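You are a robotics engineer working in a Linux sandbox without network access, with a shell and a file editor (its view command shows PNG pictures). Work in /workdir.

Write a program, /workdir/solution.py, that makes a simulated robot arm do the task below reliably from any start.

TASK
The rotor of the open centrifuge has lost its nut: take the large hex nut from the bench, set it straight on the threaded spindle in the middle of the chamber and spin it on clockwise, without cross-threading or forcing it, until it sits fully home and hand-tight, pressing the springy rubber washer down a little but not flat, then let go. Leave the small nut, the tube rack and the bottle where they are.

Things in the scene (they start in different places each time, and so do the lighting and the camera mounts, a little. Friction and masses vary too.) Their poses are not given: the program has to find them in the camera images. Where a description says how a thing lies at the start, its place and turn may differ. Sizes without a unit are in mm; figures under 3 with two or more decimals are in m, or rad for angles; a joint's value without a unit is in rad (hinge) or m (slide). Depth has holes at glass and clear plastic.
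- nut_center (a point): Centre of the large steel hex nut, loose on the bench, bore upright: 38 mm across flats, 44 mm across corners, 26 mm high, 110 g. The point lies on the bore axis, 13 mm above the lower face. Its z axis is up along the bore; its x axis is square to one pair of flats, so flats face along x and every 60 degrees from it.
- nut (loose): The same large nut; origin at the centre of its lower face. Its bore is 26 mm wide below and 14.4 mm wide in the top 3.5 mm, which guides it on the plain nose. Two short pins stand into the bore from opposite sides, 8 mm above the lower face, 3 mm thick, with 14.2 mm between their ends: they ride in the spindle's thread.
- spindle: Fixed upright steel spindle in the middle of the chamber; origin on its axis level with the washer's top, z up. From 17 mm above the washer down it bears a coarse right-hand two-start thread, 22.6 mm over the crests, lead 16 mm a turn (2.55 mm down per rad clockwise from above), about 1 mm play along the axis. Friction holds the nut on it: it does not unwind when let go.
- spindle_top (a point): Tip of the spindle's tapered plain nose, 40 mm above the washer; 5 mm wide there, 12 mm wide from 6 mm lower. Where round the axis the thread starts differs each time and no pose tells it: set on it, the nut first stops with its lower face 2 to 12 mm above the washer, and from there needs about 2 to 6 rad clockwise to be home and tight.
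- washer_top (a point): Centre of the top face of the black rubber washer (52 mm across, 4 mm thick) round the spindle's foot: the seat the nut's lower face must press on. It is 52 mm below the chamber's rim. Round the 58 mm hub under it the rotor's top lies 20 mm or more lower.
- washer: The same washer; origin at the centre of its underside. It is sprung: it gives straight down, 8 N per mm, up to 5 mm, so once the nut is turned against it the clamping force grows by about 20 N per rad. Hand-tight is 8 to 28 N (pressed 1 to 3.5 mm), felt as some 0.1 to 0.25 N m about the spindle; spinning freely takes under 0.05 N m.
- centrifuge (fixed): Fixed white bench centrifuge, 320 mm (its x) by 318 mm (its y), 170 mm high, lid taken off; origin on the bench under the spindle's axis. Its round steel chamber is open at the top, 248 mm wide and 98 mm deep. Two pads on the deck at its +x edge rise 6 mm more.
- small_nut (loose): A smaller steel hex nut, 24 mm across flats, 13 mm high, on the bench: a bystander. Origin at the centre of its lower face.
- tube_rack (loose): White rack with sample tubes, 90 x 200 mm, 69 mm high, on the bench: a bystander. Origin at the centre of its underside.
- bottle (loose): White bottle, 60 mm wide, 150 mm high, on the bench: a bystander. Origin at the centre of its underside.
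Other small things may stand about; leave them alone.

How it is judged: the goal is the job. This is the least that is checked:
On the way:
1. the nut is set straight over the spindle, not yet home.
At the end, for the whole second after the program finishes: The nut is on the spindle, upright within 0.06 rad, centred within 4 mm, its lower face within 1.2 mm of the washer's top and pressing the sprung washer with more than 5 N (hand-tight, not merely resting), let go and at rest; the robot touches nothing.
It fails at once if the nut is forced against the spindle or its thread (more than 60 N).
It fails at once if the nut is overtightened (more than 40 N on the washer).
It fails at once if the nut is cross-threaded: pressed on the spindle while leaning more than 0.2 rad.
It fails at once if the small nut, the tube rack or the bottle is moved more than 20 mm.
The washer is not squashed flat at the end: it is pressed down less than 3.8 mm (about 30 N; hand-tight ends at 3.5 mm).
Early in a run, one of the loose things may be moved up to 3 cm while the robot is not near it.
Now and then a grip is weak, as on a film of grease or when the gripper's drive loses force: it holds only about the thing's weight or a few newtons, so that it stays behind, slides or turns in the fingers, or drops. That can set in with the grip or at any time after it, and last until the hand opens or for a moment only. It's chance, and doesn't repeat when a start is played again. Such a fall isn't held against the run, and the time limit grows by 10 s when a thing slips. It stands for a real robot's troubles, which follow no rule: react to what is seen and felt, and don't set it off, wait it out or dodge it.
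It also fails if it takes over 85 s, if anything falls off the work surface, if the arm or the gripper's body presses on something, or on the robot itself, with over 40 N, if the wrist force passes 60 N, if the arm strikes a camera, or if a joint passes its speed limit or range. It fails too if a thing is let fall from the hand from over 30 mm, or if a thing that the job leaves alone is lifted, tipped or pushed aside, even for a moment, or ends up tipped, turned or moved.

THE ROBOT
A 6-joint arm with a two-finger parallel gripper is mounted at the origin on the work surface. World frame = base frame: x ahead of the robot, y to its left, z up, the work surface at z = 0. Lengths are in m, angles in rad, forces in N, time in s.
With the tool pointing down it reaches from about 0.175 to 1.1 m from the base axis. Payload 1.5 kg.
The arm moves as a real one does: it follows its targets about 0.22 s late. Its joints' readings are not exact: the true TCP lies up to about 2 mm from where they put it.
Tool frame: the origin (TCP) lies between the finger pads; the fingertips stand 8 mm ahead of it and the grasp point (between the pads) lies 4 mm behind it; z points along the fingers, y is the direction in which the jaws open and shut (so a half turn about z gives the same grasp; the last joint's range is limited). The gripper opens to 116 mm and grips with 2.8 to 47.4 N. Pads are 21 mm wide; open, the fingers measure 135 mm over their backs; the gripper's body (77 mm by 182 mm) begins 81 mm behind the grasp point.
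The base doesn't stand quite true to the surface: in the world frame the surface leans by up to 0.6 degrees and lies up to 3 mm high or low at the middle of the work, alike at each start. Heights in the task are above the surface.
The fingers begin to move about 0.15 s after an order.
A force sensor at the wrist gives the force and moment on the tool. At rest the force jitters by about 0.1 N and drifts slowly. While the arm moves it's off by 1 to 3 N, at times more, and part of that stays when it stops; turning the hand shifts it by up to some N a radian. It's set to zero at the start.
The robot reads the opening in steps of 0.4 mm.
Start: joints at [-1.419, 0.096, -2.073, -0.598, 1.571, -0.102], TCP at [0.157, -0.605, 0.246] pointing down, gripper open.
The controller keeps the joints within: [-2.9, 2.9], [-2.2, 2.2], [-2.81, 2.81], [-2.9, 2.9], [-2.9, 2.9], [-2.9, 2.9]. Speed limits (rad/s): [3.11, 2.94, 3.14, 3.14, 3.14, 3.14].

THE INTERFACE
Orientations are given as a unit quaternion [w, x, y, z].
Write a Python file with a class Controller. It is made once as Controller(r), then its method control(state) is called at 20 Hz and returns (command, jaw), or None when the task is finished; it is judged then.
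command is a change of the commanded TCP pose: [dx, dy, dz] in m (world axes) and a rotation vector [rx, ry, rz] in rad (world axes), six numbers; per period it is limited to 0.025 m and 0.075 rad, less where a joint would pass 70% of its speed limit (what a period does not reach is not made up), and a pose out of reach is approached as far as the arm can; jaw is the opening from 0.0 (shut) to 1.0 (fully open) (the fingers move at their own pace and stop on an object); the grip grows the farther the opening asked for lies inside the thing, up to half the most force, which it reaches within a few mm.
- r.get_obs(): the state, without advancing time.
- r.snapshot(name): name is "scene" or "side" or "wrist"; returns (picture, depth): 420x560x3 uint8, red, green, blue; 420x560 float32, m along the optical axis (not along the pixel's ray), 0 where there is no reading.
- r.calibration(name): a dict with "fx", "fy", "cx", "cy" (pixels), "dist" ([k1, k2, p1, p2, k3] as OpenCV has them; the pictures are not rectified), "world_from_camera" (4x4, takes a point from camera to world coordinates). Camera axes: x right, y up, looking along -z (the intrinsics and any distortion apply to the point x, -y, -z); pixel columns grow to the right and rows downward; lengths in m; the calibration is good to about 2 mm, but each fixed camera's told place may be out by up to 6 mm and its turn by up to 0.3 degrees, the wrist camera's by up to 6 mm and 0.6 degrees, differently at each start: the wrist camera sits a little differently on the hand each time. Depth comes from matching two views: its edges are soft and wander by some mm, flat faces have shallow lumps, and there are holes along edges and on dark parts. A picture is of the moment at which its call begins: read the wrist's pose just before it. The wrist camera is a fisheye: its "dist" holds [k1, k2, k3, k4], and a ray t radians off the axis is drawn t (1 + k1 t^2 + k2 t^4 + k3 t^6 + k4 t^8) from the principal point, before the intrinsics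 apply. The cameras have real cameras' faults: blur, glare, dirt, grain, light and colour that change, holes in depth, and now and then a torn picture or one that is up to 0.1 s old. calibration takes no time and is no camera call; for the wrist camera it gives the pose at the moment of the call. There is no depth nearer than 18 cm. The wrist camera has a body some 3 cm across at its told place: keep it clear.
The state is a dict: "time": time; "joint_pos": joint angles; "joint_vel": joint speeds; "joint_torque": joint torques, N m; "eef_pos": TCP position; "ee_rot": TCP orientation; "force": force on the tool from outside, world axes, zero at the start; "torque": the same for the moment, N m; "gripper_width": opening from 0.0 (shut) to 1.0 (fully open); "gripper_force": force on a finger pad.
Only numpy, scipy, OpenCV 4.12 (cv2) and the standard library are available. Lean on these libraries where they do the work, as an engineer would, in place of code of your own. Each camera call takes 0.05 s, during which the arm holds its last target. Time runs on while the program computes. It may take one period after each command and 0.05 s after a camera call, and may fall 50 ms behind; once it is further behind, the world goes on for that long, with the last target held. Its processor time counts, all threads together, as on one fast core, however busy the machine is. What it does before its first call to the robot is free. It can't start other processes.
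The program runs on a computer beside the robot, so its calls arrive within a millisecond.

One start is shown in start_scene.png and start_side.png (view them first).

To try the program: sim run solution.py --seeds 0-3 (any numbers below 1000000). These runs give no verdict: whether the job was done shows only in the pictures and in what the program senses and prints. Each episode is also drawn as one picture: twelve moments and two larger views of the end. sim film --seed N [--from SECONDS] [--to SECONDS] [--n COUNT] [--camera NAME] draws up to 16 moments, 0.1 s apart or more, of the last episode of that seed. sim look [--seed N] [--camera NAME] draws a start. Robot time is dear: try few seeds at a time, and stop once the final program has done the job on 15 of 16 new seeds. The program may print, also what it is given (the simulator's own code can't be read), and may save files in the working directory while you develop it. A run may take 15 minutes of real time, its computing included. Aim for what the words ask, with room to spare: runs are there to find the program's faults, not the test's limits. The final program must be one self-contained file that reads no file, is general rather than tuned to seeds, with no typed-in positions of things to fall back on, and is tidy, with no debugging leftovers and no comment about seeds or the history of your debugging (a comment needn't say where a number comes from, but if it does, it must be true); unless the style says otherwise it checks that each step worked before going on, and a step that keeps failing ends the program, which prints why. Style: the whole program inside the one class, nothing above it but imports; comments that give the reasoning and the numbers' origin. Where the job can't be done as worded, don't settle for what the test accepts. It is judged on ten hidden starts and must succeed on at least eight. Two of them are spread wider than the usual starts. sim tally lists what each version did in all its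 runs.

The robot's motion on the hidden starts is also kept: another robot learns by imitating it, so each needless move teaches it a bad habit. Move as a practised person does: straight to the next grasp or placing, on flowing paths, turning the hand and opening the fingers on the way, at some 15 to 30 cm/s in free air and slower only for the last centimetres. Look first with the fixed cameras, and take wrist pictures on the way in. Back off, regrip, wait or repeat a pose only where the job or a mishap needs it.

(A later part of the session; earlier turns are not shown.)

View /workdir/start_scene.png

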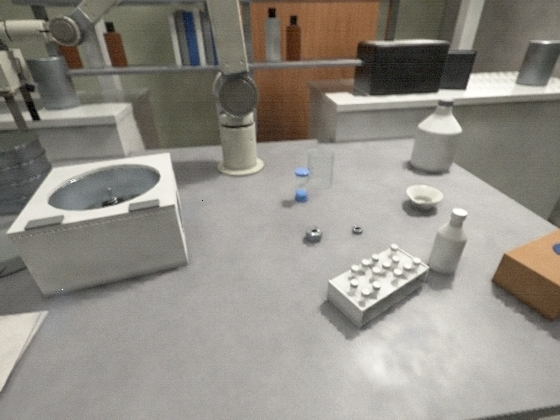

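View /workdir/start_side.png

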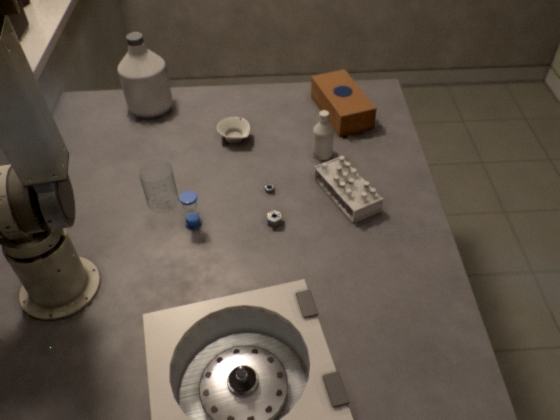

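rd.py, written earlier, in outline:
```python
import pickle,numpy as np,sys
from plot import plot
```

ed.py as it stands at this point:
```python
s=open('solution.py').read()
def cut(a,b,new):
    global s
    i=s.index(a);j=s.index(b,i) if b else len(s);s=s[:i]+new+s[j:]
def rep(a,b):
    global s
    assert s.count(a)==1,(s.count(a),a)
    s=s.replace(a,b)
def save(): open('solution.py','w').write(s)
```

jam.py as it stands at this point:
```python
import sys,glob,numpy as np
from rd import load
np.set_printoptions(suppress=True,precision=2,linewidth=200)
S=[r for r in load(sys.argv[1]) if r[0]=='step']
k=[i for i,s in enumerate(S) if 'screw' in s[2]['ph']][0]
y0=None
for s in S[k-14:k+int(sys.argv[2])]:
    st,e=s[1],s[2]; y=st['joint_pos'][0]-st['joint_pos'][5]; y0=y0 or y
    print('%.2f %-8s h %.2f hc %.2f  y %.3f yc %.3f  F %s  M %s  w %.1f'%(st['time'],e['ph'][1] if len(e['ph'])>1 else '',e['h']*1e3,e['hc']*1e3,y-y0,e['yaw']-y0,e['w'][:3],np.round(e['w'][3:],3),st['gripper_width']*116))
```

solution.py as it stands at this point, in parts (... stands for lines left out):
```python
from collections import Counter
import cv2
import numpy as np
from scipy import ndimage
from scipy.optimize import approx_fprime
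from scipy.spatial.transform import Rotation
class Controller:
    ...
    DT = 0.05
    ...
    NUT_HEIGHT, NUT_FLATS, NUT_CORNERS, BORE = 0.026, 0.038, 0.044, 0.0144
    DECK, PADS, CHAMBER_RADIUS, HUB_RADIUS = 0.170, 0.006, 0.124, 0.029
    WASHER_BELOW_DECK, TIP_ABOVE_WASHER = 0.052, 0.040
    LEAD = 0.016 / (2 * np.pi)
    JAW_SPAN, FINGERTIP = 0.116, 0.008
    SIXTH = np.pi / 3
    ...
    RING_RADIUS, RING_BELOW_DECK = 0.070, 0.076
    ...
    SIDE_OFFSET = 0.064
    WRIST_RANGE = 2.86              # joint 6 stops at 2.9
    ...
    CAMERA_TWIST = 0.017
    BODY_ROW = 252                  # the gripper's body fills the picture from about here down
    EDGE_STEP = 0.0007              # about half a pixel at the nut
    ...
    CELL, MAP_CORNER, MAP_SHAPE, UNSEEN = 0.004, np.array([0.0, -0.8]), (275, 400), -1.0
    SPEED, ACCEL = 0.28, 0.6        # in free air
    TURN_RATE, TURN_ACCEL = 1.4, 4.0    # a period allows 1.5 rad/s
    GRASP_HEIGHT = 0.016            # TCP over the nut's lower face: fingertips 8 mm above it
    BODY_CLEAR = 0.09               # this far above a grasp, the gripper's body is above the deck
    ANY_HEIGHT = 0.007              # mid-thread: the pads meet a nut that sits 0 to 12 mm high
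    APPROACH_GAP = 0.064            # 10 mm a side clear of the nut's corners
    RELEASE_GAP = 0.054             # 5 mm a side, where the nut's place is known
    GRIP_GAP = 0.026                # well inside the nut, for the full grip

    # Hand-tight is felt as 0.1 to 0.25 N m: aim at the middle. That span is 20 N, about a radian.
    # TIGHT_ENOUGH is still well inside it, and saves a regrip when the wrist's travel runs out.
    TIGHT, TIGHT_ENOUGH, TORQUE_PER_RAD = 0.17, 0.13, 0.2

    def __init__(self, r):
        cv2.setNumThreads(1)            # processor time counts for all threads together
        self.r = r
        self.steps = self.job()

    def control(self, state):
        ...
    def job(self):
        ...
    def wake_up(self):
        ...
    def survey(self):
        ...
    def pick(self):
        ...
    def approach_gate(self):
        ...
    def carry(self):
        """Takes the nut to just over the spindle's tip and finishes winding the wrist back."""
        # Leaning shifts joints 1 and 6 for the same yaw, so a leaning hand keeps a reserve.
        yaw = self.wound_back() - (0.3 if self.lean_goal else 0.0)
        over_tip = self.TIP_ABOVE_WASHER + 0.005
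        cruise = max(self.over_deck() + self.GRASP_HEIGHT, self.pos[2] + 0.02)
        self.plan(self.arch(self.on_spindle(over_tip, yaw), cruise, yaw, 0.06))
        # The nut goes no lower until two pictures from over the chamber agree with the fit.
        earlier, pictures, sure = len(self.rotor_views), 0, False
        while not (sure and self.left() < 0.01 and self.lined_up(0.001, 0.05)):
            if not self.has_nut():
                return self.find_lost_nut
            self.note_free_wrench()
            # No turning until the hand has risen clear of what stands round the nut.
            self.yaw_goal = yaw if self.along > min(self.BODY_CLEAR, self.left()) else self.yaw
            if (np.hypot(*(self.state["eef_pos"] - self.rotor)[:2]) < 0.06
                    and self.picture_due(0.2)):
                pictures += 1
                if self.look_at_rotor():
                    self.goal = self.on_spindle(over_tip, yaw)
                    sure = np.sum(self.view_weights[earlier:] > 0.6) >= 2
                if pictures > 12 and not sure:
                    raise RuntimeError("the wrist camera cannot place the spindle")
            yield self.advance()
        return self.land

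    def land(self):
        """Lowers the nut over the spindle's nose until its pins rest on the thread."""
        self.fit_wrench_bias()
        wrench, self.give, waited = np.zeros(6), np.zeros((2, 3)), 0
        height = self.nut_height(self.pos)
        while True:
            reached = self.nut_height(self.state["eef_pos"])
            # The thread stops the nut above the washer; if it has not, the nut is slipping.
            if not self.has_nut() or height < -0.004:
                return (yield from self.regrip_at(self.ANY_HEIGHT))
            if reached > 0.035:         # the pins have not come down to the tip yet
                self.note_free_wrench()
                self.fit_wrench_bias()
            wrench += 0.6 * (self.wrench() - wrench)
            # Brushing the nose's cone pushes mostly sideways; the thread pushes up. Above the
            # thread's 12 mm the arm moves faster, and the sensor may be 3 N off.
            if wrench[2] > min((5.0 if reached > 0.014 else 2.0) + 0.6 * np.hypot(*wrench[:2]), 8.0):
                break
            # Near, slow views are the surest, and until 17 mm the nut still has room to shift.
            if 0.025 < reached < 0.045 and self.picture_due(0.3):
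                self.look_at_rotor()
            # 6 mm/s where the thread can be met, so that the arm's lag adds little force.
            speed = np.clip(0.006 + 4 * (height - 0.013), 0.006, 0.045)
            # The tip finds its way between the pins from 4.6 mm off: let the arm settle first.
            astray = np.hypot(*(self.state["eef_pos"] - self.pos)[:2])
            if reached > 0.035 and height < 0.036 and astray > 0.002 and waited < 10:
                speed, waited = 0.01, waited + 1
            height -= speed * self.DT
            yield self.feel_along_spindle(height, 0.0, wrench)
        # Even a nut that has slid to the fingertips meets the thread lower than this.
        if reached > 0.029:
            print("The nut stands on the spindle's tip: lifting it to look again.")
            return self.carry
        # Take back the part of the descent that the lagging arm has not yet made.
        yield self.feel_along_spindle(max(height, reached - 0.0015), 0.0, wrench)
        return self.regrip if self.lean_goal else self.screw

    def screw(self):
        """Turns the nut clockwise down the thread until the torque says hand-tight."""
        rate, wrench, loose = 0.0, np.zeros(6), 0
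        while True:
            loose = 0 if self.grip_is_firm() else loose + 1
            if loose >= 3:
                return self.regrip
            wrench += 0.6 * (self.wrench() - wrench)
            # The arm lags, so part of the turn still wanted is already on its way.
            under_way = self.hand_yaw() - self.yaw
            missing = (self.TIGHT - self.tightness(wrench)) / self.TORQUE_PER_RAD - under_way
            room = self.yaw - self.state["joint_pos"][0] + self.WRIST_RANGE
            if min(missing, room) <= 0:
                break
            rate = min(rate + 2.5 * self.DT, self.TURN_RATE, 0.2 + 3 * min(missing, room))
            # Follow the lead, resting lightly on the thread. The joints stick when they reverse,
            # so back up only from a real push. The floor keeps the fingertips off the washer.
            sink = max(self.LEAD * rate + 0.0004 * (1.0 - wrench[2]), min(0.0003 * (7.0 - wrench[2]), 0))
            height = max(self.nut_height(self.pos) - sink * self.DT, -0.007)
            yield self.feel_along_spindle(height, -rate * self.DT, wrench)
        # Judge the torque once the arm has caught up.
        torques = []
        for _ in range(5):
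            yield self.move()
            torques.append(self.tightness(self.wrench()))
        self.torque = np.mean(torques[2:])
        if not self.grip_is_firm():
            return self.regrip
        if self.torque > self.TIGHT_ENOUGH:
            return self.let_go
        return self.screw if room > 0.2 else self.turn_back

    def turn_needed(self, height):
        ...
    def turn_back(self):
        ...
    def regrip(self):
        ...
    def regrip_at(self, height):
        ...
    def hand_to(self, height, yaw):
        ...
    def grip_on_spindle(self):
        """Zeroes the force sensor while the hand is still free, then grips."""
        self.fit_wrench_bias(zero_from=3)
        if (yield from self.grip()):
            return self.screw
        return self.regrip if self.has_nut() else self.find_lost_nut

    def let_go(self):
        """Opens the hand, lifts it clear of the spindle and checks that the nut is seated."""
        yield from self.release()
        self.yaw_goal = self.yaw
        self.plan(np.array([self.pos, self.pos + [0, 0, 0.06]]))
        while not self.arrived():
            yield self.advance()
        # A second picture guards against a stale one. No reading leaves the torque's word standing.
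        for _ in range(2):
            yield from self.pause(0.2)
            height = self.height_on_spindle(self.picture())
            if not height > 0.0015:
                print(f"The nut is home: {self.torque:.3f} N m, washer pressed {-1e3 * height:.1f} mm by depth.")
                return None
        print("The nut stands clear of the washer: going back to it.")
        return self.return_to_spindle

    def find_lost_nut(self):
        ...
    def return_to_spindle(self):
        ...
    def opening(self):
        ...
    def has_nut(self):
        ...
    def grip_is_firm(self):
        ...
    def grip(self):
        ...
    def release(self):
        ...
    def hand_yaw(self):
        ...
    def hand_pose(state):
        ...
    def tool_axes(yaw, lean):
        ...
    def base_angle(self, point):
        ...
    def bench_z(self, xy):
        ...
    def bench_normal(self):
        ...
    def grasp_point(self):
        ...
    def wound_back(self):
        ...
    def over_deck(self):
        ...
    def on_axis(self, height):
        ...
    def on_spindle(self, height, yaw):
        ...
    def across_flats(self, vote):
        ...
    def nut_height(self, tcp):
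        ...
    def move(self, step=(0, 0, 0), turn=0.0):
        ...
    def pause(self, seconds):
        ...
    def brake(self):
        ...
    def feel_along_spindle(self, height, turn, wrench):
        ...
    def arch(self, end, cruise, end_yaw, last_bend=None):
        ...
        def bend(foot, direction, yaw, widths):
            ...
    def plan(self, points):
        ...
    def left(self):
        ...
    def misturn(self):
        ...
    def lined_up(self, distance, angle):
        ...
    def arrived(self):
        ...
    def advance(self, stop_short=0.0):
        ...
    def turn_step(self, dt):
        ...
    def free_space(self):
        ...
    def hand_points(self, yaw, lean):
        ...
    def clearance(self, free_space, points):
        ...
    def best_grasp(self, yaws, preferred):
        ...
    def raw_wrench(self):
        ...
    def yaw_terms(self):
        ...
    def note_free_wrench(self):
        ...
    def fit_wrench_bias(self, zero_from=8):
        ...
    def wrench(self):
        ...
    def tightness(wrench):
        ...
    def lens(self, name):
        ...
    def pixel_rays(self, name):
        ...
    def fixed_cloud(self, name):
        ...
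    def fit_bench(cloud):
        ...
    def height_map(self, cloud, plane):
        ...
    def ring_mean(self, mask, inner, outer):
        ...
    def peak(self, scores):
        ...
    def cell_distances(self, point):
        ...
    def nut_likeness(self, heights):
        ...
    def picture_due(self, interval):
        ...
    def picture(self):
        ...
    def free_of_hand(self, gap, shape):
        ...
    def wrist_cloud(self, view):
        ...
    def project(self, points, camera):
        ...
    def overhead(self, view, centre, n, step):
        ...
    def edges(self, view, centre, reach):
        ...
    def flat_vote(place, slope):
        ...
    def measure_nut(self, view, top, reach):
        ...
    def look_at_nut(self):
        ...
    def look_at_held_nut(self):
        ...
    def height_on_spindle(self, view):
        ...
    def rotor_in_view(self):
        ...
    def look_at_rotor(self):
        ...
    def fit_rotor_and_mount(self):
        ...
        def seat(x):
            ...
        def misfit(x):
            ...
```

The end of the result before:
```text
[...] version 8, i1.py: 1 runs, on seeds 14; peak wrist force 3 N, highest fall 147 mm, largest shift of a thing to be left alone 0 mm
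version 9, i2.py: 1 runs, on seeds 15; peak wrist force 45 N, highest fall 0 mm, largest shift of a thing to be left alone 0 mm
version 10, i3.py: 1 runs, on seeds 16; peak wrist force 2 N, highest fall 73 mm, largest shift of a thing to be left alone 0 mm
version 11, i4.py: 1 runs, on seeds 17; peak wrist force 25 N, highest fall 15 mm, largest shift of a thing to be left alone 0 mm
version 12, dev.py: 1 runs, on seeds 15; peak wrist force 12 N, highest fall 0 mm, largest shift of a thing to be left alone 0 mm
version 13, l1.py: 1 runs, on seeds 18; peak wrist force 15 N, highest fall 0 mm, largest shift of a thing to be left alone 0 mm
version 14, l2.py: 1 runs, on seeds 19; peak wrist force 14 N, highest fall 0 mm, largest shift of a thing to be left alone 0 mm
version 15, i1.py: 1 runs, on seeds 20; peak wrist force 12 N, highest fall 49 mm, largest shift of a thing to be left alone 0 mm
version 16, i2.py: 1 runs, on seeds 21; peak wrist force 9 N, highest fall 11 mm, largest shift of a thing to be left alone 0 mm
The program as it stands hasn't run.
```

```bash
cd /workdir && cat > jam2.py <<'E'
import sys,glob,os,numpy as np
from rd import load
np.set_printoptions(suppress=True,precision=1,linewidth=220)
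for f in sorted(glob.glob('logs/*.pkl'),key=os.path.getmtime)[::-1]:
    n=os.path.basename(f)[:-4]
    S=[r for r in load(n) if r[0]=='step']
    k=[i for i,s in enumerate(S) if 'screw' in s[2]['ph']]
    if not k or 'w' not in S[k[0]][2]: continue
    k=k[0]; T=S[k-3:k+57]
    if 'land' not in T[0][2]['ph']: continue
    w=np.array([s[2]['w'] for s in T]);h=np.array([s[2]['h'] for s in T])*1e3;hc=np.array([s[2]['hc'] for s in T])*1e3
    y=np.array([s[1]['joint_pos'][0]-s[1]['joint_pos'][5] for s in T]);y=y[0]-y
    ix=list(range(0,12))+list(range(12,len(T),3))
    print(n,'h0 %.1f'%h[2]);print('  Fz ',w[ix,2]);print('  Fxy',np.hypot(w[ix,0],w[ix,1]));print('  Mz ',w[ix,5]*100);print('  hel',(h+y*2.546-h[2])[ix])
print('turn',y[ix])
E
python3 jam2.py
```

```text
7015 h0 8.8
  Fz  [ 2.9  4.4  5.6  5.6  3.8  1.2  0.5  0.  -0.3 -0.2  0.7  1.   2.8  4.  -4.4  1.5  1.1  0.3  1.   2.6  0.8  1.6]
  Fxy [2.  3.2 4.8 5.3 5.3 3.6 2.7 3.1 3.2 3.3 4.8 4.8 6.3 8.3 3.  0.5 0.5 0.5 1.8 1.2 0.3 1. ]
  Mz  [ 3.2  4.6  6.   7.6  6.7  4.7  5.6  5.6  8.  10.8 17.  25.8 37.2 44.  19.3 -0.1  0.5  0.6 -0.5 -0.6  0.5  2.8]
  hel [ 0.5  0.2  0.  -0.3 -0.7 -1.2 -1.5 -1.6 -1.6 -1.6 -1.5 -1.5 -1.4 -1.4 -1.9 -1.1 -1.1 -1.1 10.2 32.7 47.3 55. ]
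3481 h0 9.3
  Fz  [ 2.4  3.   4.1  5.5  5.9  5.   5.3  5.3  6.6  7.4  8.3  9.6 10.7 12.7  8.4  2.9 -0.4  1.2  3.7  4.2  4.1  4.9  5.   1.9  2.6  1.8  2.4  4.2]
  Fxy [1.2 1.7 1.9 1.9 1.7 2.4 2.3 1.7 1.3 1.6 1.2 1.4 1.6 3.8 0.7 0.2 0.7 0.6 2.7 3.4 3.7 4.  4.3 7.6 8.2 8.9 9.1 8. ]
  Mz  [ 0.3  1.3  1.   2.4  2.3  1.2  2.4  1.7  2.3  4.1  5.   5.3  3.9  1.5  0.1 -0.1  0.3  0.2  0.7  1.4  1.1 -0.1  1.3  0.7  0.5  1.  -0.   0.6]
  hel [ 0.2  0.1 -0.  -0.1 -0.2 -0.3 -0.2 -0.2 -0.2 -0.1 -0.   0.   0.1  0.5  0.8  1.2  1.7  1.5  1.3  1.3  1.3  1.3  1.4  1.5  1.6  1.5  1.4  1.3]
9591 h0 10.2
  Fz  [ 2.4  4.7  6.8  9.2 11.7 10.9 10.8 10.8 10.8 10.9 10.6 10.6 10.5 10.5  6.9  6.2  4.8  3.5  1.9  1.1 -0.5 -1.6 -1.8 -1.2 -0.3 -2.7 -2.2 -2.1]
  Fxy [3.8 4.7 5.6 6.7 8.1 8.  7.8 7.7 7.5 7.4 7.5 5.7 4.9 2.4 0.7 1.  0.8 0.3 1.  1.7 2.1 0.4 0.5 1.1 0.1 1.6 1.7 1.7]
  Mz  [-0.8 -0.9 -0.4  0.9  0.   1.5  1.6  3.5  4.2  3.1  3.   2.8  1.9  0.8 -0.2 -0.1 -0.3  0.4  0.8 -0.5 -0.9 -0.2 -0.3  0.1  1.1  1.2 -0.  -0.1]
  hel [ 0.4  0.2  0.  -0.2 -0.3 -0.3 -0.3 -0.3 -0.3 -0.3 -0.2 -0.2 -0.1 -0.   0.1  0.1  0.1  0.3  0.4  0.6  0.9  1.3  1.8  2.2  1.9  1.6  1.4  1.2]
10141 h0 6.4
  Fz  [ 0.8  0.8  0.8  0.  -0.4 -0.5 -0.4 -0.2 -0.5 -0.6  0.2  1.   1.5  2.7  5.   4.   4.2  3.4  2.8  2.5  1.3  0.5  0.5  0.4  0.2 -0.2 -2.1 -1.8]
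  Fxy [0.5 0.4 1.5 3.5 3.2 3.1 3.3 2.9 3.  0.5 1.2 0.9 0.4 0.4 1.3 1.  1.1 0.9 0.7 1.9 2.5 3.1 2.4 3.3 0.3 0.2 0.4 1. ]
  Mz  [-0.1 -0.5 -1.1 -0.2 -0.8 -0.3 -1.   0.8  0.4  1.8 -0.2  0.4  1.9  3.9  3.1  4.2  7.3 10.6 13.2 13.9 15.8 18.4 18.4 19.2 -0.3 -0.8  0.  -0.2]
  hel [ 0.   0.   0.   0.3  0.3  0.3  0.3  0.3  0.3  0.4  0.3  0.2  0.2  0.3  0.5  0.8  1.   1.3  1.4  1.4  1.5  1.6  1.6  1.6  1.6  1.9  5.  21.8]
1333 h0 3.6
  Fz  [ 0.6  1.7  3.6  6.1  8.1  7.8  7.5  7.2  6.3  6.3  5.4  3.5  3.2  0.2 -0.8  1.6  2.8  2.4  1.8  2.1  3.3  5.2  6.5  7.7  8.2  6.   4.8  2.5]
  Fxy [0.1 0.1 0.9 2.1 2.8 2.6 1.9 1.3 1.  0.9 0.7 0.9 1.  0.5 0.7 0.9 0.6 0.7 0.5 1.  0.7 2.6 2.8 2.8 3.1 2.2 2.1 1.9]
  Mz  [ 0.9  0.7 -1.4 -1.8 -1.1 -1.5 -1.2 -0.7 -0.4 -0.9  0.5 -0.5  0.2  0.3 -0.9 -1.2  0.1 -1.8  0.2  0.4 -0.9  4.5  5.4  7.   7.1  8.5 12.4 16. ]
  hel [ 0.3  0.1 -0.  -0.1 -0.2 -0.2 -0.2 -0.2 -0.2 -0.1 -0.  -0.  -0.   0.3  0.3  0.1  0.2  0.2  0.1  0.2  0.2  0.2  0.4  0.7  1.1  1.4  1.6  1.7]
97798 h0 7.6
  Fz  [1.1 2.6 3.7 5.6 7.4 7.1 7.  7.  6.5 6.1 5.2 4.3 3.7 0.6 2.2 3.9 5.5 4.5 2.6 3.  5.  5.7 5.1 6.8 4.3 3.3 2.  2.5]
  Fxy [0.3 0.2 0.5 1.2 1.5 1.3 1.1 0.7 0.9 0.6 0.7 0.5 0.4 0.2 0.6 1.3 0.3 2.3 4.3 7.4 8.1 8.7 6.8 4.9 6.6 8.  9.4 9.4]
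  Mz  [-0.4 -0.4 -0.4 -1.2 -1.6 -1.3 -0.9  0.7  0.  -1.2  1.  -0.7  0.2 -0.5  0.3 -2.  -1.5 -1.2  1.1 -0.4 -0.4  1.5 -1.4  0.8  1.   1.6  1.3  0.7]
  hel [ 0.2  0.1  0.  -0.1 -0.2 -0.2 -0.2 -0.2 -0.1 -0.1 -0.1 -0.1  0.   0.3  0.1 -0.  -0.  -0.1 -0.   0.   0.1  0.   0.   0.   0.1  0.3  0.4  0.5]
30013 h0 6.3
  Fz  [ 6.1  8.2 10.7 12.  12.8 10.9 10.6 10.7 10.5  9.5  9.   8.6  6.6  1.7 -1.3 -0.   1.3  3.2  3.8  5.   2.9  4.1  3.1  4.7  5.8  6.8  7.   6.2]
  Fxy [ 9.3 10.1 10.3  9.2  8.9  7.   6.2  5.5  5.5  5.   4.1  3.   2.5  1.5  1.2  1.4  1.4  2.6  2.1  4.5  5.5  7.1  5.6  4.7  3.8  3.2  2.8  3.9]
  Mz  [ 2.8  2.4  2.4  4.1  3.1  0.9  2.2  2.7  2.9  1.8  1.1  0.9  1.3 -1.2  0.4  0.2 -0.8 -0.5  0.4  1.6  0.3  1.2 -0.3  0.1  1.7  3.6  5.4  3.8]
  hel [ 0.3  0.1  0.  -0.1 -0.2 -0.2 -0.1 -0.1 -0.1 -0.1 -0.   0.   0.1  0.3  0.7  1.2  0.6  0.3  0.2  0.2  0.2  0.2  0.2  0.1  0.1  0.3  0.5  1. ]
21504 h0 10.1
  Fz  [1.4 3.5 4.6 6.4 8.5 8.6 8.3 8.2 7.6 6.4 5.5 4.2 2.8 0.9 0.9 1.4 0.8 0.9 1.1 0.6 0.6 1.4 1.8 3.3 2.  2.9 2.9 1.4]
  Fxy [ 0.8  1.5  2.   2.2  2.8  2.6  1.7  1.2  0.3  0.4  0.5  1.1  1.   2.9  3.5  3.5  2.9  2.6  2.6  2.   0.7  1.6  2.5  3.6  4.5  7.3  9.4 11.9]
  Mz  [-0.9 -0.6 -1.4 -0.6 -0.2 -1.4  0.5 -0.5  0.2 -1.2 -0.9 -0.7 -0.6  1.1  0.2  0.7  1.1  0.2  0.9  0.5 -0.3 -0.2 -0.   1.6  1.4  3.5  5.1  5.4]
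  hel [ 0.2  0.1  0.  -0.  -0.2 -0.2 -0.1 -0.1 -0.1 -0.1 -0.1 -0.   0.   0.3  0.1  0.2  0.1  0.1  0.1  0.   0.1  0.1  0.1  0.   0.   0.1  0.1  0.3]
31837 h0 7.8
  Fz  [ 1.9  2.4  3.3  3.6  3.8  3.8  3.7  3.7  3.3  2.4  2.6  1.9  3.5  2.6  1.9 -0.2  1.2  0.6  1.2  0.5  1.1  1.7  1.7  1.9  2.2  2.7  2.1  1.5]
  Fxy [0.8 0.3 0.3 0.1 0.1 0.1 0.3 0.3 0.2 0.5 0.4 0.9 0.9 0.3 0.3 4.  4.1 4.5 2.1 3.2 3.3 2.5 0.4 0.4 1.  0.5 0.6 0.9]
  Mz  [ 0.8  0.1  0.6  0.6  0.6  1.9  1.1  0.5  1.6  0.4  0.7  0.4  0.3  0.8  0.4  2.9  1.4  1.8  0.4  1.5  1.9  0.6  1.2  0.  -0.6  0.9  0.7  0.5]
  hel [ 0.3  0.1 -0.  -0.2 -0.4 -0.5 -0.5 -0.4 -0.5 -0.4 -0.4 -0.4 -0.4 -0.4 -0.3 -0.1  0.2  0.  -0.  -0.1 -0.2 -0.2 -0.2 -0.3 -0.4 -0.4 -0.3 -0.3]
97441 h0 9.4
  Fz  [ 1.6  2.9  4.8  7.5 10.   9.8  9.5  9.8  8.9  8.4  8.4  8.1  6.9  3.6  0.7  1.9  4.2  5.   7.2  5.5  5.5  5.2  4.9  3.2  0.5 -0.3  0.9  1.6]
  Fxy [0.7 1.1 1.7 3.6 5.5 5.1 4.9 4.5 4.5 4.4 4.5 5.2 5.8 6.1 8.1 5.6 4.2 6.6 8.2 8.3 6.6 4.  3.8 3.6 4.8 6.  3.2 0.2]
  Mz  [ 0.6  0.3 -0.4  0.9 -0.2  1.3  0.6  1.9  2.9  2.2  2.9  3.1  3.   2.8  2.8  0.8  1.3  1.6  0.9  1.2  2.   0.4  1.4  1.3  2.1  1.8  1.1 -0.6]
  hel [ 0.2  0.1 -0.  -0.1 -0.2 -0.3 -0.2 -0.2 -0.2 -0.2 -0.1 -0.1 -0.1  0.2  0.6  0.4  0.2  0.2  0.1  0.1  0.1  0.1  0.1  0.2  0.3  0.5  0.4  0.2]
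27951 h0 9.7
  Fz  [ 1.5  3.1  4.8  6.9  8.9  8.7  8.6  8.8  8.9 10.2 10.1  8.6  7.9  6.6  6.9  7.6  7.5  9.6  8.5  7.   5.3  2.6  1.4 -0.5  0.3  0.  -0.8 -1.6]
  Fxy [0.8 2.  3.  4.1 5.2 5.2 5.  5.4 4.6 4.7 4.5 3.8 3.1 1.  0.8 0.1 1.1 1.2 0.5 1.8 0.7 0.5 3.5 4.6 3.5 1.2 0.7 1.4]
  Mz  [ 0.9  0.6  2.   3.1  4.2  3.7  4.   4.8  4.   4.9  4.5  2.   2.2  1.8  0.6  1.2  0.9 -0.1  0.   1.9  0.4 -0.4  1.   1.4  0.7  1.2  1.2 -0.4]
  hel [ 0.4  0.2  0.  -0.1 -0.3 -0.3 -0.3 -0.3 -0.2 -0.2 -0.2  0.1  0.1  0.6  0.9  1.   1.   1.   1.   1.   1.1  1.2  1.3  1.6  1.8  1.8  2.   2.2]
29370 h0 9.4
  Fz  [1.  2.5 3.5 4.9 6.7 6.6 6.2 6.2 5.8 5.6 3.9 3.4 2.7 1.3 1.9 1.4 1.7 1.9 2.3 1.6 1.5 2.1 1.5 0.2 1.  1.8 1.5 1.3]
  Fxy [0.4 0.8 0.8 1.  1.9 1.7 1.6 1.6 1.7 1.1 0.9 1.  1.2 2.4 0.4 0.2 0.9 0.5 0.2 0.4 0.9 0.5 0.3 0.6 0.8 0.2 0.3 0.6]
  Mz  [-1.4 -0.5 -0.2 -0.9 -0.9 -1.5  0.1  1.1 -0.6  0.9  0.5  1.1 -0.3  0.7  1.6 -0.8  0.2 -0.4  0.1  0.5 -1.2 -0.4 -0.2  0.5 -0.9 -0.5 -0.  -1.1]
  hel [ 0.2  0.1 -0.  -0.1 -0.1 -0.2 -0.1 -0.1 -0.1 -0.1 -0.1 -0.   0.   0.3  0.3  0.2  0.4  0.3  0.3  0.3  0.3  0.4  0.3  0.3  0.4  0.4  0.5  0.5]
96406 h0 8.0
  Fz  [ 2.9  3.3  3.6  4.   3.9  3.7  3.7  3.8  3.4  2.5  2.4  3.9  3.1 -0.5  0.6  0.5  1.1  2.3  1.3  2.4  1.9  2.5  3.8  2.4  2.5  1.9  2.3  2. ]
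  Fxy [2.3 1.5 0.8 0.3 0.2 0.4 0.1 0.3 0.7 0.7 1.3 3.  3.  6.5 7.9 5.8 6.2 5.3 5.1 4.4 2.6 2.5 0.4 0.5 0.4 0.4 0.6 0.3]
  Mz  [ 0.7 -0.1  0.1  0.5 -0.1  0.9  0.9  1.1  0.7  0.8  0.8  0.4  2.1  3.1  1.7  1.   1.9  1.3 -0.1  0.5  1.2  0.2  1.6  0.3  0.5  0.8  0.1  0.4]
  hel [ 0.3  0.1  0.  -0.2 -0.4 -0.6 -0.6 -0.5 -0.6 -0.5 -0.6 -0.6 -0.6 -0.3 -0.  -0.3 -0.4 -0.6 -0.7 -1.  -1.2 -1.6 -2.  -2.1 -2.  -1.9 -1.9 -1.8]
15028 h0 8.1
  Fz  [ 4.5  5.1  6.   7.6  9.4  8.9  8.8  8.5  8.   7.3  7.1  6.3  5.6  1.6  1.1  1.6  1.8  1.4  1.8  0.   0.   0.2 -1.  -0.2  1.3 -0.2  2.8  1.9]
  Fxy [4.9 4.3 4.4 5.  6.1 5.1 5.  4.7 4.5 4.2 4.  4.  4.  2.9 0.9 1.7 1.1 1.9 3.1 5.1 6.1 5.4 6.3 7.1 7.4 7.2 6.6 7.6]
  Mz  [ 0.7  2.8  1.3  0.8  1.2 -1.   1.2  1.   2.6  2.6  2.3  3.1  3.8  1.9 -0.   2.3  0.4  1.6  1.1  3.3  2.   0.9  1.6  1.7  0.8  2.   1.5  1.7]
  hel [ 0.2  0.1 -0.  -0.1 -0.2 -0.3 -0.2 -0.3 -0.2 -0.2 -0.2 -0.1 -0.   0.2  0.4  0.4  0.3  0.3  0.4  0.4  0.4  0.5  0.4  0.3  0.3  0.2  0.2  0.2]
14438 h0 9.1
  Fz  [ 5.8  7.6  9.1 11.1 10.7 10.5 10.5 10.1 10.  10.1  8.8  8.3  8.1  3.4  3.1  2.6  3.9  2.8  2.9  0.2  0.5  1.2  1.   1.2 -0.1  0.6 -0.6 -0.4]
  Fxy [ 5.1  6.6  7.4  8.9  8.7  8.4  8.4  8.2  8.5  8.6  8.8  9.4  9.7  7.4  8.5  9.8  9.2  9.2 10.1 10.9 10.8 11.2 10.   8.6  7.8  7.5  7.1  5.4]
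  Mz  [1.3 1.7 1.5 1.  0.7 1.8 2.4 2.6 2.9 4.  3.7 3.2 2.6 2.5 2.4 1.2 3.5 2.3 0.6 1.5 2.  1.4 1.  1.8 0.2 1.1 0.3 0.7]
  hel [ 0.2  0.1 -0.  -0.  -0.1 -0.1 -0.1 -0.1 -0.1 -0.1 -0.   0.   0.1  0.3  0.3  0.3  0.3  0.3  0.4  0.4  0.5  0.5  0.6  0.6  0.7  0.8  0.9  1. ]
14929 h0 8.6
  Fz  [ 0.3  5.5  9.1 15.7 20.4 19.3 18.5 17.3 16.6 15.  13.4 12.2 10.   5.6  2.6  0.3  0.  -1.9  1.1  1.   1.7  3.3  6.8  6.4  4.   2.7  1.3  0.6]
  Fxy [ 0.6  2.2  4.5 10.2 14.1 13.1 12.1 10.9  9.6  9.2  8.8  5.6  3.1  0.2  1.8  3.8  7.4 12.  13.8 13.   8.9  6.9  0.9  0.5  3.   4.3  6.   5.3]
  Mz  [ 1.  -1.7 -2.5 -2.8 -4.1 -2.7 -0.6  1.7  1.9  2.   1.6  0.7  0.5  0.6  1.3  1.5  2.2  3.6  3.5  3.5  2.1  0.6 -0.3  0.6 -0.5 -0.1  1.   1.8]
  hel [ 0.5  0.1  0.  -0.2 -0.4 -0.3 -0.3 -0.3 -0.2 -0.2 -0.2 -0.1 -0.1 -0.   0.1  0.5  1.1  1.8  2.2  1.6  0.9  0.4  0.2  0.1  0.2  0.4  0.6  0.6]
10624 h0 9.9
  Fz  [ 1.3  6.3 10.2 14.4 18.9 15.9 15.2 14.2 15.  15.5 14.7 14.7 14.2 10.4  5.1  2.3  1.   0.1 -1.1 -0.5 -0.5 -1.1 -0.2 -1.1 -0.6 -1.3 -2.  -0.6]
  Fxy [ 0.9  3.5  6.3  9.  12.5 10.3  9.9 10.1  9.9  9.4  8.7  6.6  5.9  2.7  0.6  0.9  0.7  2.7  5.5  5.4  5.4  2.4  4.1  3.2  2.3  2.2  1.7  1.3]
  Mz  [-0.8  2.1  2.3  0.7  0.8 -1.1 -1.6  0.3  3.5  4.4  4.   5.2  6.3  4.  -1.5 -0.6  0.2  0.3  2.   1.6  2.   0.5 -0.2  1.3  0.5  0.4  0.5  0.2]
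  hel [ 0.6  0.2 -0.  -0.2 -0.5 -0.6 -0.6 -0.6 -0.6 -0.6 -0.5 -0.4 -0.3  0.5  1.1  1.3  1.4  1.7  2.3  2.8  3.4  3.3  2.9  2.6  2.5  2.1  2.   1.7]
turn [ 0.  -0.  -0.  -0.  -0.   0.   0.   0.   0.   0.   0.1  0.1  0.2  0.3  0.5  0.7  0.9  1.1  1.3  1.5  1.7  2.   2.2  2.4  2.6  2.8  3.   3.2]
```

```bash
cd /workdir && cat > e.py <<'E'
from ed import *
rep('''            yield self.advance()
        return self.land
''','''            yield self.advance()
        # From the landing it takes about 2 rad at least to be tight.
        self.give, self.free_until = np.zeros((2, 3)), yaw - 1.2
        return self.land
''')
rep('''        wrench, self.give, waited = np.zeros(6), np.zeros((2, 3)), 0
        height = self.nut_height(self.pos)
''','''        wrench, waited, height = np.zeros(6), 0, self.nut_height(self.pos)
''')
rep('''        yield self.feel_along_spindle(max(height, reached - 0.0015), 0.0, wrench)
        return self.regrip if self.lean_goal else self.screw
''','''        for _ in range(4):
            yield self.feel_along_spindle(max(height, reached - 0.0015), 0.0, wrench)
        # A load that fades is a pin sliding off the thread's end. Turning now would ram that end.
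        if self.wrench()[2] < 2.0:
            return self.land
        return self.regrip if self.lean_goal else self.screw
''')
rep('''        # Judge the torque once the arm has caught up.
''','''        if self.yaw > self.free_until:
            return self.ease_off
        # Judge the torque once the arm has caught up.
''')
rep('''        if self.torque > self.TIGHT_ENOUGH:
            return self.let_go
        return self.screw if room > 0.2 else self.turn_back
''','''        if self.torque > self.TOO_TIGHT:
            return self.ease_off
        if self.torque > self.TIGHT_ENOUGH:
            return self.let_go
        return self.screw if room > 0.2 else self.turn_back

    def ease_off(self):
        """Torque that comes too early or too hard is a jam: unwinds a little and seats the nut anew."""
        print(f"The thread binds at {self.state['time']:.1f} s: easing off.")
        yaw = min(self.hand_yaw() + 0.2, self.wound_back())
        height = self.nut_height(self.state["eef_pos"]) + self.LEAD * (yaw - self.hand_yaw())
        while self.yaw < yaw - 1e-3:
            yield self.feel_along_spindle(height, yaw - self.yaw, np.zeros(6))
        yield from self.pause(0.25)
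        return self.land
''')
rep('''    TIGHT, TIGHT_ENOUGH, TORQUE_PER_RAD = 0.17, 0.13, 0.2''','''    TIGHT, TIGHT_ENOUGH, TOO_TIGHT, TORQUE_PER_RAD = 0.17, 0.13, 0.25, 0.2''')
rep('''        self.fit_wrench_bias(zero_from=3)
''','''        self.fit_wrench_bias(zero_from=3)
        self.free_until = np.inf        # once let go, the nut may have spun down to the washer
''')
rep('''                print(f"The nut is home: {self.torque:.3f} N m, washer pressed {-1e3 * height:.1f} mm by depth.")
''','''                print(f"The nut is home: {self.torque:.3f} N m, "
                      f"washer pressed {-1e3 * height:.1f} mm by depth.")
''')
save()
E
python3 e.py; awk 'length>112' solution.py
(cat solution.py dev_tail.py; sed "s/COND/'carry' in ph and d < 0.215/" inj.py) > i1.py
cp logs/7015.pkl logs/old7015.pkl
sim run i1.py --seeds 21; python3 jam.py 7015 12; python3 rd.py 7015 s a.png
```

```text
seed 21: ran (21.78 s, 0.08 s of it while the program computed)
  peaks (forces smoothed over 0.04 s; joint_speed as a share of its limit): {'wrist_N': 11.23, 'joint_speed': 0.45}
  printed:
    log logs/7015.pkl
    INJECT 6.7 [0.56851765 0.04872254 0.21309931]
    The nut is not in the hand at 7.2 s: looking for it.
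    The thread binds at 14.4 s: easing off.
    The nut is home: 0.149 N m, washer pressed 2.6 mm by depth.
seed 21 drawn, picture: /workdir/pics/film_38_21.png
1 run
13.38 land     h 12.21 hc 9.73  y 0.000 yc -0.000  F [0.22 0.06 0.01]  M [ 0.01  0.   -0.01]  w 37.8
13.43 land     h 11.88 hc 9.43  y 0.000 yc -0.000  F [0.24 0.33 0.12]  M [0.05 0.01 0.  ]  w 37.8
13.48 land     h 11.53 hc 9.13  y 0.000 yc -0.000  F [-0.2   0.89  0.5 ]  M [ 0.17  0.06 -0.01]  w 37.8
13.53 land     h 11.23 hc 8.83  y 0.000 yc -0.000  F [-0.67  1.43  1.27]  M [0.36 0.14 0.01]  w 37.8
13.58 land     h 10.89 hc 8.53  y 0.000 yc -0.000  F [-0.26  1.87  0.53]  M [0.42 0.14 0.01]  w 37.8
13.63 land     h 10.41 hc 8.23  y 0.000 yc -0.000  F [-0.12  2.01  0.35]  M [0.47 0.12 0.01]  w 37.8
13.68 land     h 10.04 hc 7.93  y -0.000 yc -0.000  F [-0.27  2.72  0.76]  M [0.61 0.14 0.02]  w 37.8
13.73 land     h 9.74 hc 7.63  y -0.000 yc -0.000  F [-1.03  3.59  2.17]  M [0.79 0.36 0.04]  w 37.8
13.78 land     h 9.48 hc 7.33  y -0.000 yc -0.000  F [-2.56  4.33  4.1 ]  M [1.03 0.63 0.04]  w 37.8
13.83 land     h 9.32 hc 7.03  y -0.000 yc -0.000  F [-3.78  5.42  5.85]  M [1.27 0.88 0.05]  w 37.8
13.88 land     h 9.11 hc 7.61  y -0.000 yc -0.000  F [-4.6   6.07  7.41]  M [1.44 1.09 0.08]  w 37.8
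13.93 land     h 8.90 hc 7.61  y -0.000 yc -0.000  F [-5.14  6.68  8.03]  M [1.56 1.21 0.1 ]  w 37.8
13.98 land     h 8.57 hc 7.61  y -0.000 yc -0.000  F [-4.94  6.77  7.29]  M [1.59 1.19 0.1 ]  w 37.8
14.03 land     h 8.17 hc 7.61  y -0.000 yc -0.000  F [-3.9   4.99  3.99]  M [1.22 1.03 0.09]  w 37.8
14.08 screw    h 7.93 hc 7.60  y -0.000 yc -0.006  F [-2.34  4.33  2.43]  M [1.03 0.66 0.07]  w 37.8
14.13 screw    h 7.71 hc 7.58  y -0.000 yc -0.019  F [-1.22  4.    1.57]  M [0.96 0.46 0.07]  w 37.8
14.18 screw    h 7.65 hc 7.53  y -0.001 yc -0.038  F [-0.54  4.21  1.  ]  M [0.93 0.33 0.08]  w 37.8
14.23 screw    h 7.60 hc 7.47  y -0.003 yc -0.063  F [-0.67  4.34  0.99]  M [0.96 0.35 0.07]  w 37.8
14.28 screw    h 7.66 hc 7.39  y -0.008 yc -0.094  F [-1.55  5.2   1.09]  M [1.07 0.43 0.1 ]  w 37.8
14.33 screw    h 7.61 hc 7.30  y -0.017 yc -0.131  F [-1.54  5.14  0.83]  M [1.18 0.45 0.12]  w 37.8
14.38 screw    h 7.55 hc 7.24  y -0.031 yc -0.157  F [-1.61  5.97  1.43]  M [1.3  0.45 0.16]  w 37.8
14.43 ease_off h 7.55 hc 7.68  y -0.049 yc -0.087  F [-2.5   6.65  1.06]  M [1.53 0.62 0.23]  w 37.8
14.48 ease_off h 7.51 hc 7.68  y -0.072 yc -0.017  F [-2.23  8.03  2.61]  M [1.6  0.69 0.32]  w 37.8
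14.53 ease_off h 7.47 hc 7.68  y -0.091 yc 0.003  F [-3.16  8.43  3.75]  M [1.67 0.76 0.31]  w 37.8
14.58 ease_off h 7.47 hc 7.68  y -0.095 yc 0.003  F [-3.34  7.79  3.9 ]  M [1.62 0.83 0.28]  w 37.8
14.63 ease_off h 7.47 hc 7.68  y -0.081 yc 0.003  F [-2.17  5.78  3.  ]  M [1.25 0.66 0.15]  w 37.8
0.0 ['pick']; 4.6 ['pick', 'pause']; 4.7 ['pick', 'grip']; 5.1 ['carry']; 7.25 ['find_lost_nut', 'brake']; 7.35 ['find_lost_nut', 'release']; 7.75 ['find_lost_nut', 'pause']; 8.0 ['pick']; 9.88 ['pick', 'pause']; 9.98 ['pick', 'grip']; 10.38 ['carry']; 11.63 ['land']; 14.08 ['screw']; 14.43 ['ease_off']; 14.58 ['ease_off', 'pause']; 14.83 ['land']; 16.23 ['screw']; 19.18 ['let_go', 'release']; 19.48 ['let_go']; 20.23 ['let_go', 'pause']; 20.43 [];
```

```bash
cd /workdir && cp a.png jam1.png && cat > e.py <<'E'
from ed import *
rep("        if self.wrench()[2] < 2.0:\n","        if self.wrench()[2] < 0.7 * wrench[2]:\n")
save()
E
python3 e.py
(cat solution.py dev_tail.py; sed "s/COND/'carry' in ph and d < 0.215/" inj.py) > i1.py
sim run i1.py --seeds 21; python3 rd.py 7015 s a.png
```

View /workdir/a.png

```text
seed 21: ran (20.67 s, 0.07 s of it while the program computed)
  peaks (forces smoothed over 0.04 s; joint_speed as a share of its limit): {'wrist_N': 10.69, 'joint_speed': 0.45}
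  printed:
    log logs/7015.pkl
    INJECT 6.7 [0.56851765 0.04872254 0.21309931]
    The nut is not in the hand at 7.2 s: looking for it.
    The nut is home: 0.132 N m, washer pressed 2.9 mm by depth.
seed 21 drawn, picture: /workdir/pics/film_39_21.png
1 run
0.0 ['pick']; 4.6 ['pick', 'pause']; 4.7 ['pick', 'grip']; 5.1 ['carry']; 7.25 ['find_lost_nut', 'brake']; 7.35 ['find_lost_nut', 'release']; 7.75 ['find_lost_nut', 'pause']; 8.0 ['pick']; 9.88 ['pick', 'pause']; 9.97 ['pick', 'grip']; 10.38 ['carry']; 11.62 ['land']; 14.88 ['screw']; 18.07 ['let_go', 'release']; 18.38 ['let_go']; 19.12 ['let_go', 'pause']; 19.32 [];
```

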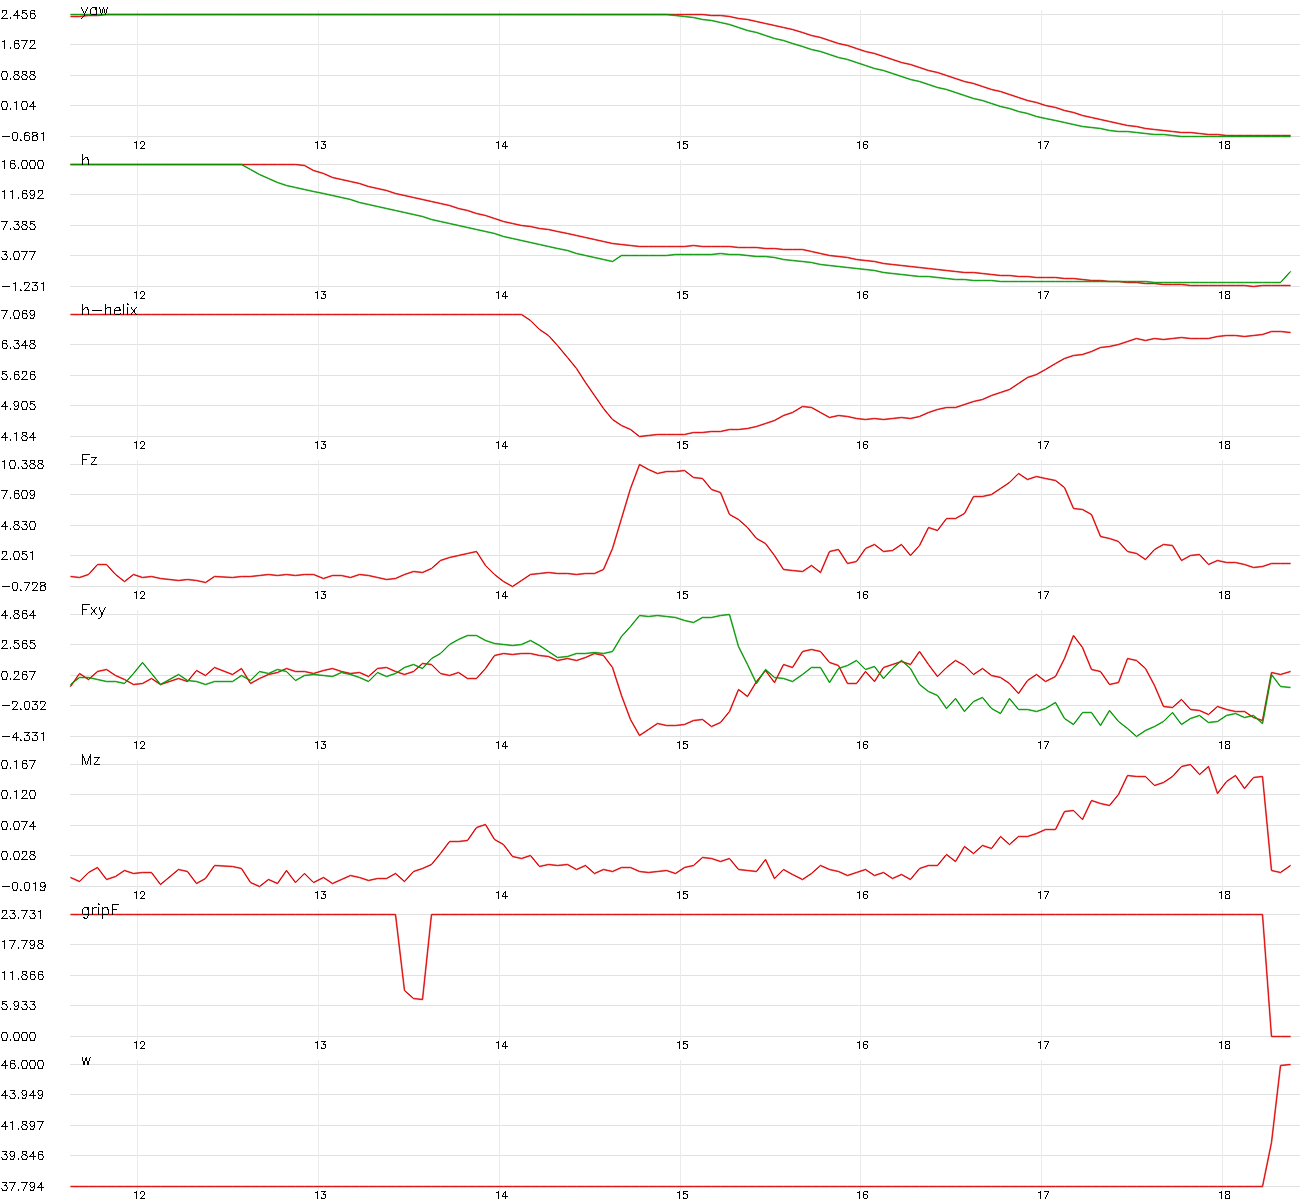

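```bash
cd /workdir && cat > comp.py <<'E'
import sys,glob,os,numpy as np
from rd import load
for f in (['logs/%s.pkl'%a for a in sys.argv[1:]] or sorted(glob.glob('logs/*.pkl'),key=os.path.getmtime)[::-1]):
    n=os.path.basename(f)[:-4]
    S=[r for r in load(n) if r[0]=='step']
    k=[i for i,s in enumerate(S) if 'screw' in s[2]['ph']]
    if not k or 'w' not in S[k[0]][2] or not any('let_go' in s[2]['ph'] for s in S): continue
    e=k[-1]+2; b=k[-1]
    while 'screw' in S[b-1][2]['ph']: b-=1
    T=S[b:e]
    w=np.array([s[2]['w'] for s in T]);h=np.array([s[2]['h'] for s in T])*1e3
    y=np.array([s[1]['joint_pos'][0]-s[1]['joint_pos'][5] for s in T]);y=y-y[-1]
    if y[0]<1.3: continue
    m=y<2.6; w,h,y=w[m],h[m],y[m]
    P=w[:,2]+1.08; res=[]
    for c in np.arange(.5,5,.05):
        Wu=8*(c-2.546*y); Wl=Wu+8
        W=np.maximum(np.clip(P,Wu,Wl),0); up=np.maximum(W-P,0); dn=np.maximum(P-W,0)
        A=np.c_[W,up,np.hypot(w[:,0],w[:,1]),np.ones(len(y))]
        Ar=np.vstack([A,[0,0,10,0],[0,0,0,2]]);br=np.r_[w[:,5],.02,0]
        x=np.linalg.lstsq(Ar,br,rcond=None)[0]; res.append((np.sqrt(np.mean((Ar@x-br)**2)),c,*x))
    r=np.array(res); r=r[(r[:,2]>0)&(r[:,3]>0.002)]; 
    if not len(r): print(n,'nofit');continue
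    bst=r[r[:,0].argmin()]; ok=r[r[:,0]<bst[0]*1.06,1]
    print('%8s comp %.2f (%.2f-%.2f) rms %.4f a %.4f b %.4f sum %.4f side %.4f  Mz %.3f Fz %.1f Fxy %.1f h %.1f'%(n,bst[1],ok.min(),ok.max(),bst[0],bst[2],bst[3],bst[2]+bst[3],bst[4],w[-4:,5].mean(),w[-4:,2].mean(),np.hypot(*w[-4:,:2].mean(0)),h[-1]))
E
python3 comp.py
```

```text
    7015 comp 4.95 (4.65-4.95) rms 0.0093 a 0.0012 b 0.0027 sum 0.0039 side 0.0026  Mz 0.144 Fz 1.4 Fxy 3.8 h -1.2
   12775 comp 2.20 (2.15-2.20) rms 0.0128 a 0.0074 b 0.0022 sum 0.0096 side 0.0040  Mz 0.186 Fz 6.1 Fxy 6.6 h 5.4
    3224 comp 2.70 (2.40-2.85) rms 0.0078 a 0.0049 b 0.0024 sum 0.0073 side 0.0022  Mz 0.161 Fz 5.7 Fxy 5.0 h 1.8
    9591 comp 4.30 (4.10-4.70) rms 0.0106 a 0.0022 b 0.0026 sum 0.0047 side 0.0029  Mz 0.184 Fz -0.3 Fxy 4.4 h -1.6
   10141 comp 3.15 (3.15-3.95) rms 0.0100 a 0.0048 b 0.0022 sum 0.0070 side 0.0011  Mz 0.182 Fz 0.6 Fxy 2.7 h 4.4
    1333 comp 2.70 (2.55-2.80) rms 0.0078 a 0.0062 b 0.0028 sum 0.0090 side 0.0026  Mz 0.199 Fz -0.2 Fxy 1.1 h -2.6
   97798 comp 0.65 (0.50-0.80) rms 0.0225 a 0.0335 b 0.0539 sum 0.0874 side -0.0024  Mz 0.207 Fz 3.9 Fxy 1.4 h -2.5
   30013 comp 2.50 (2.35-2.50) rms 0.0138 a 0.0069 b 0.0021 sum 0.0090 side -0.0001  Mz 0.199 Fz -1.1 Fxy 1.8 h -2.0
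   21504 comp 0.85 (0.80-0.85) rms 0.0255 a 0.0182 b 0.0120 sum 0.0301 side 0.0023  Mz 0.172 Fz 6.0 Fxy 2.2 h -0.7
   31837 comp 2.45 (2.30-2.60) rms 0.0078 a 0.0063 b 0.0034 sum 0.0097 side 0.0019  Mz 0.186 Fz 2.7 Fxy 2.1 h -3.4
   97441 comp 2.30 (2.05-2.45) rms 0.0090 a 0.0102 b 0.0038 sum 0.0140 side 0.0023  Mz 0.230 Fz 9.5 Fxy 6.8 h -2.8
   27951 comp 3.15 (3.05-3.35) rms 0.0082 a 0.0032 b 0.0026 sum 0.0058 side 0.0023  Mz 0.143 Fz 1.5 Fxy 2.4 h -2.0
   29370 comp 2.55 (2.45-2.65) rms 0.0065 a 0.0073 b 0.0021 sum 0.0095 side 0.0023  Mz 0.183 Fz 6.6 Fxy 5.4 h -2.2
   96406 comp 0.60 (0.55-0.60) rms 0.0198 a 0.0361 b 0.0034 sum 0.0395 side 0.0043  Mz 0.175 Fz 1.5 Fxy 2.6 h -4.3
   15028 comp 2.60 (2.50-2.60) rms 0.0100 a 0.0056 b 0.0021 sum 0.0077 side 0.0023  Mz 0.184 Fz -1.2 Fxy 5.8 h -2.1
   94472 comp 2.45 (2.35-2.60) rms 0.0076 a 0.0059 b 0.0044 sum 0.0103 side 0.0028  Mz 0.184 Fz 4.1 Fxy 1.2 h 5.6
   14438 comp 2.90 (2.90-3.55) rms 0.0109 a 0.0055 b 0.0021 sum 0.0076 side 0.0009  Mz 0.177 Fz 3.1 Fxy 4.1 h -2.4
   14929 comp 3.90 (3.90-4.00) rms 0.0093 a 0.0022 b 0.0021 sum 0.0043 side 0.0003  Mz 0.129 Fz 3.0 Fxy 4.4 h -1.4
   10624 comp 4.05 (3.75-4.05) rms 0.0079 a 0.0001 b 0.0040 sum 0.0042 side 0.0021  Mz 0.133 Fz 1.7 Fxy 0.7 h -1.7
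```

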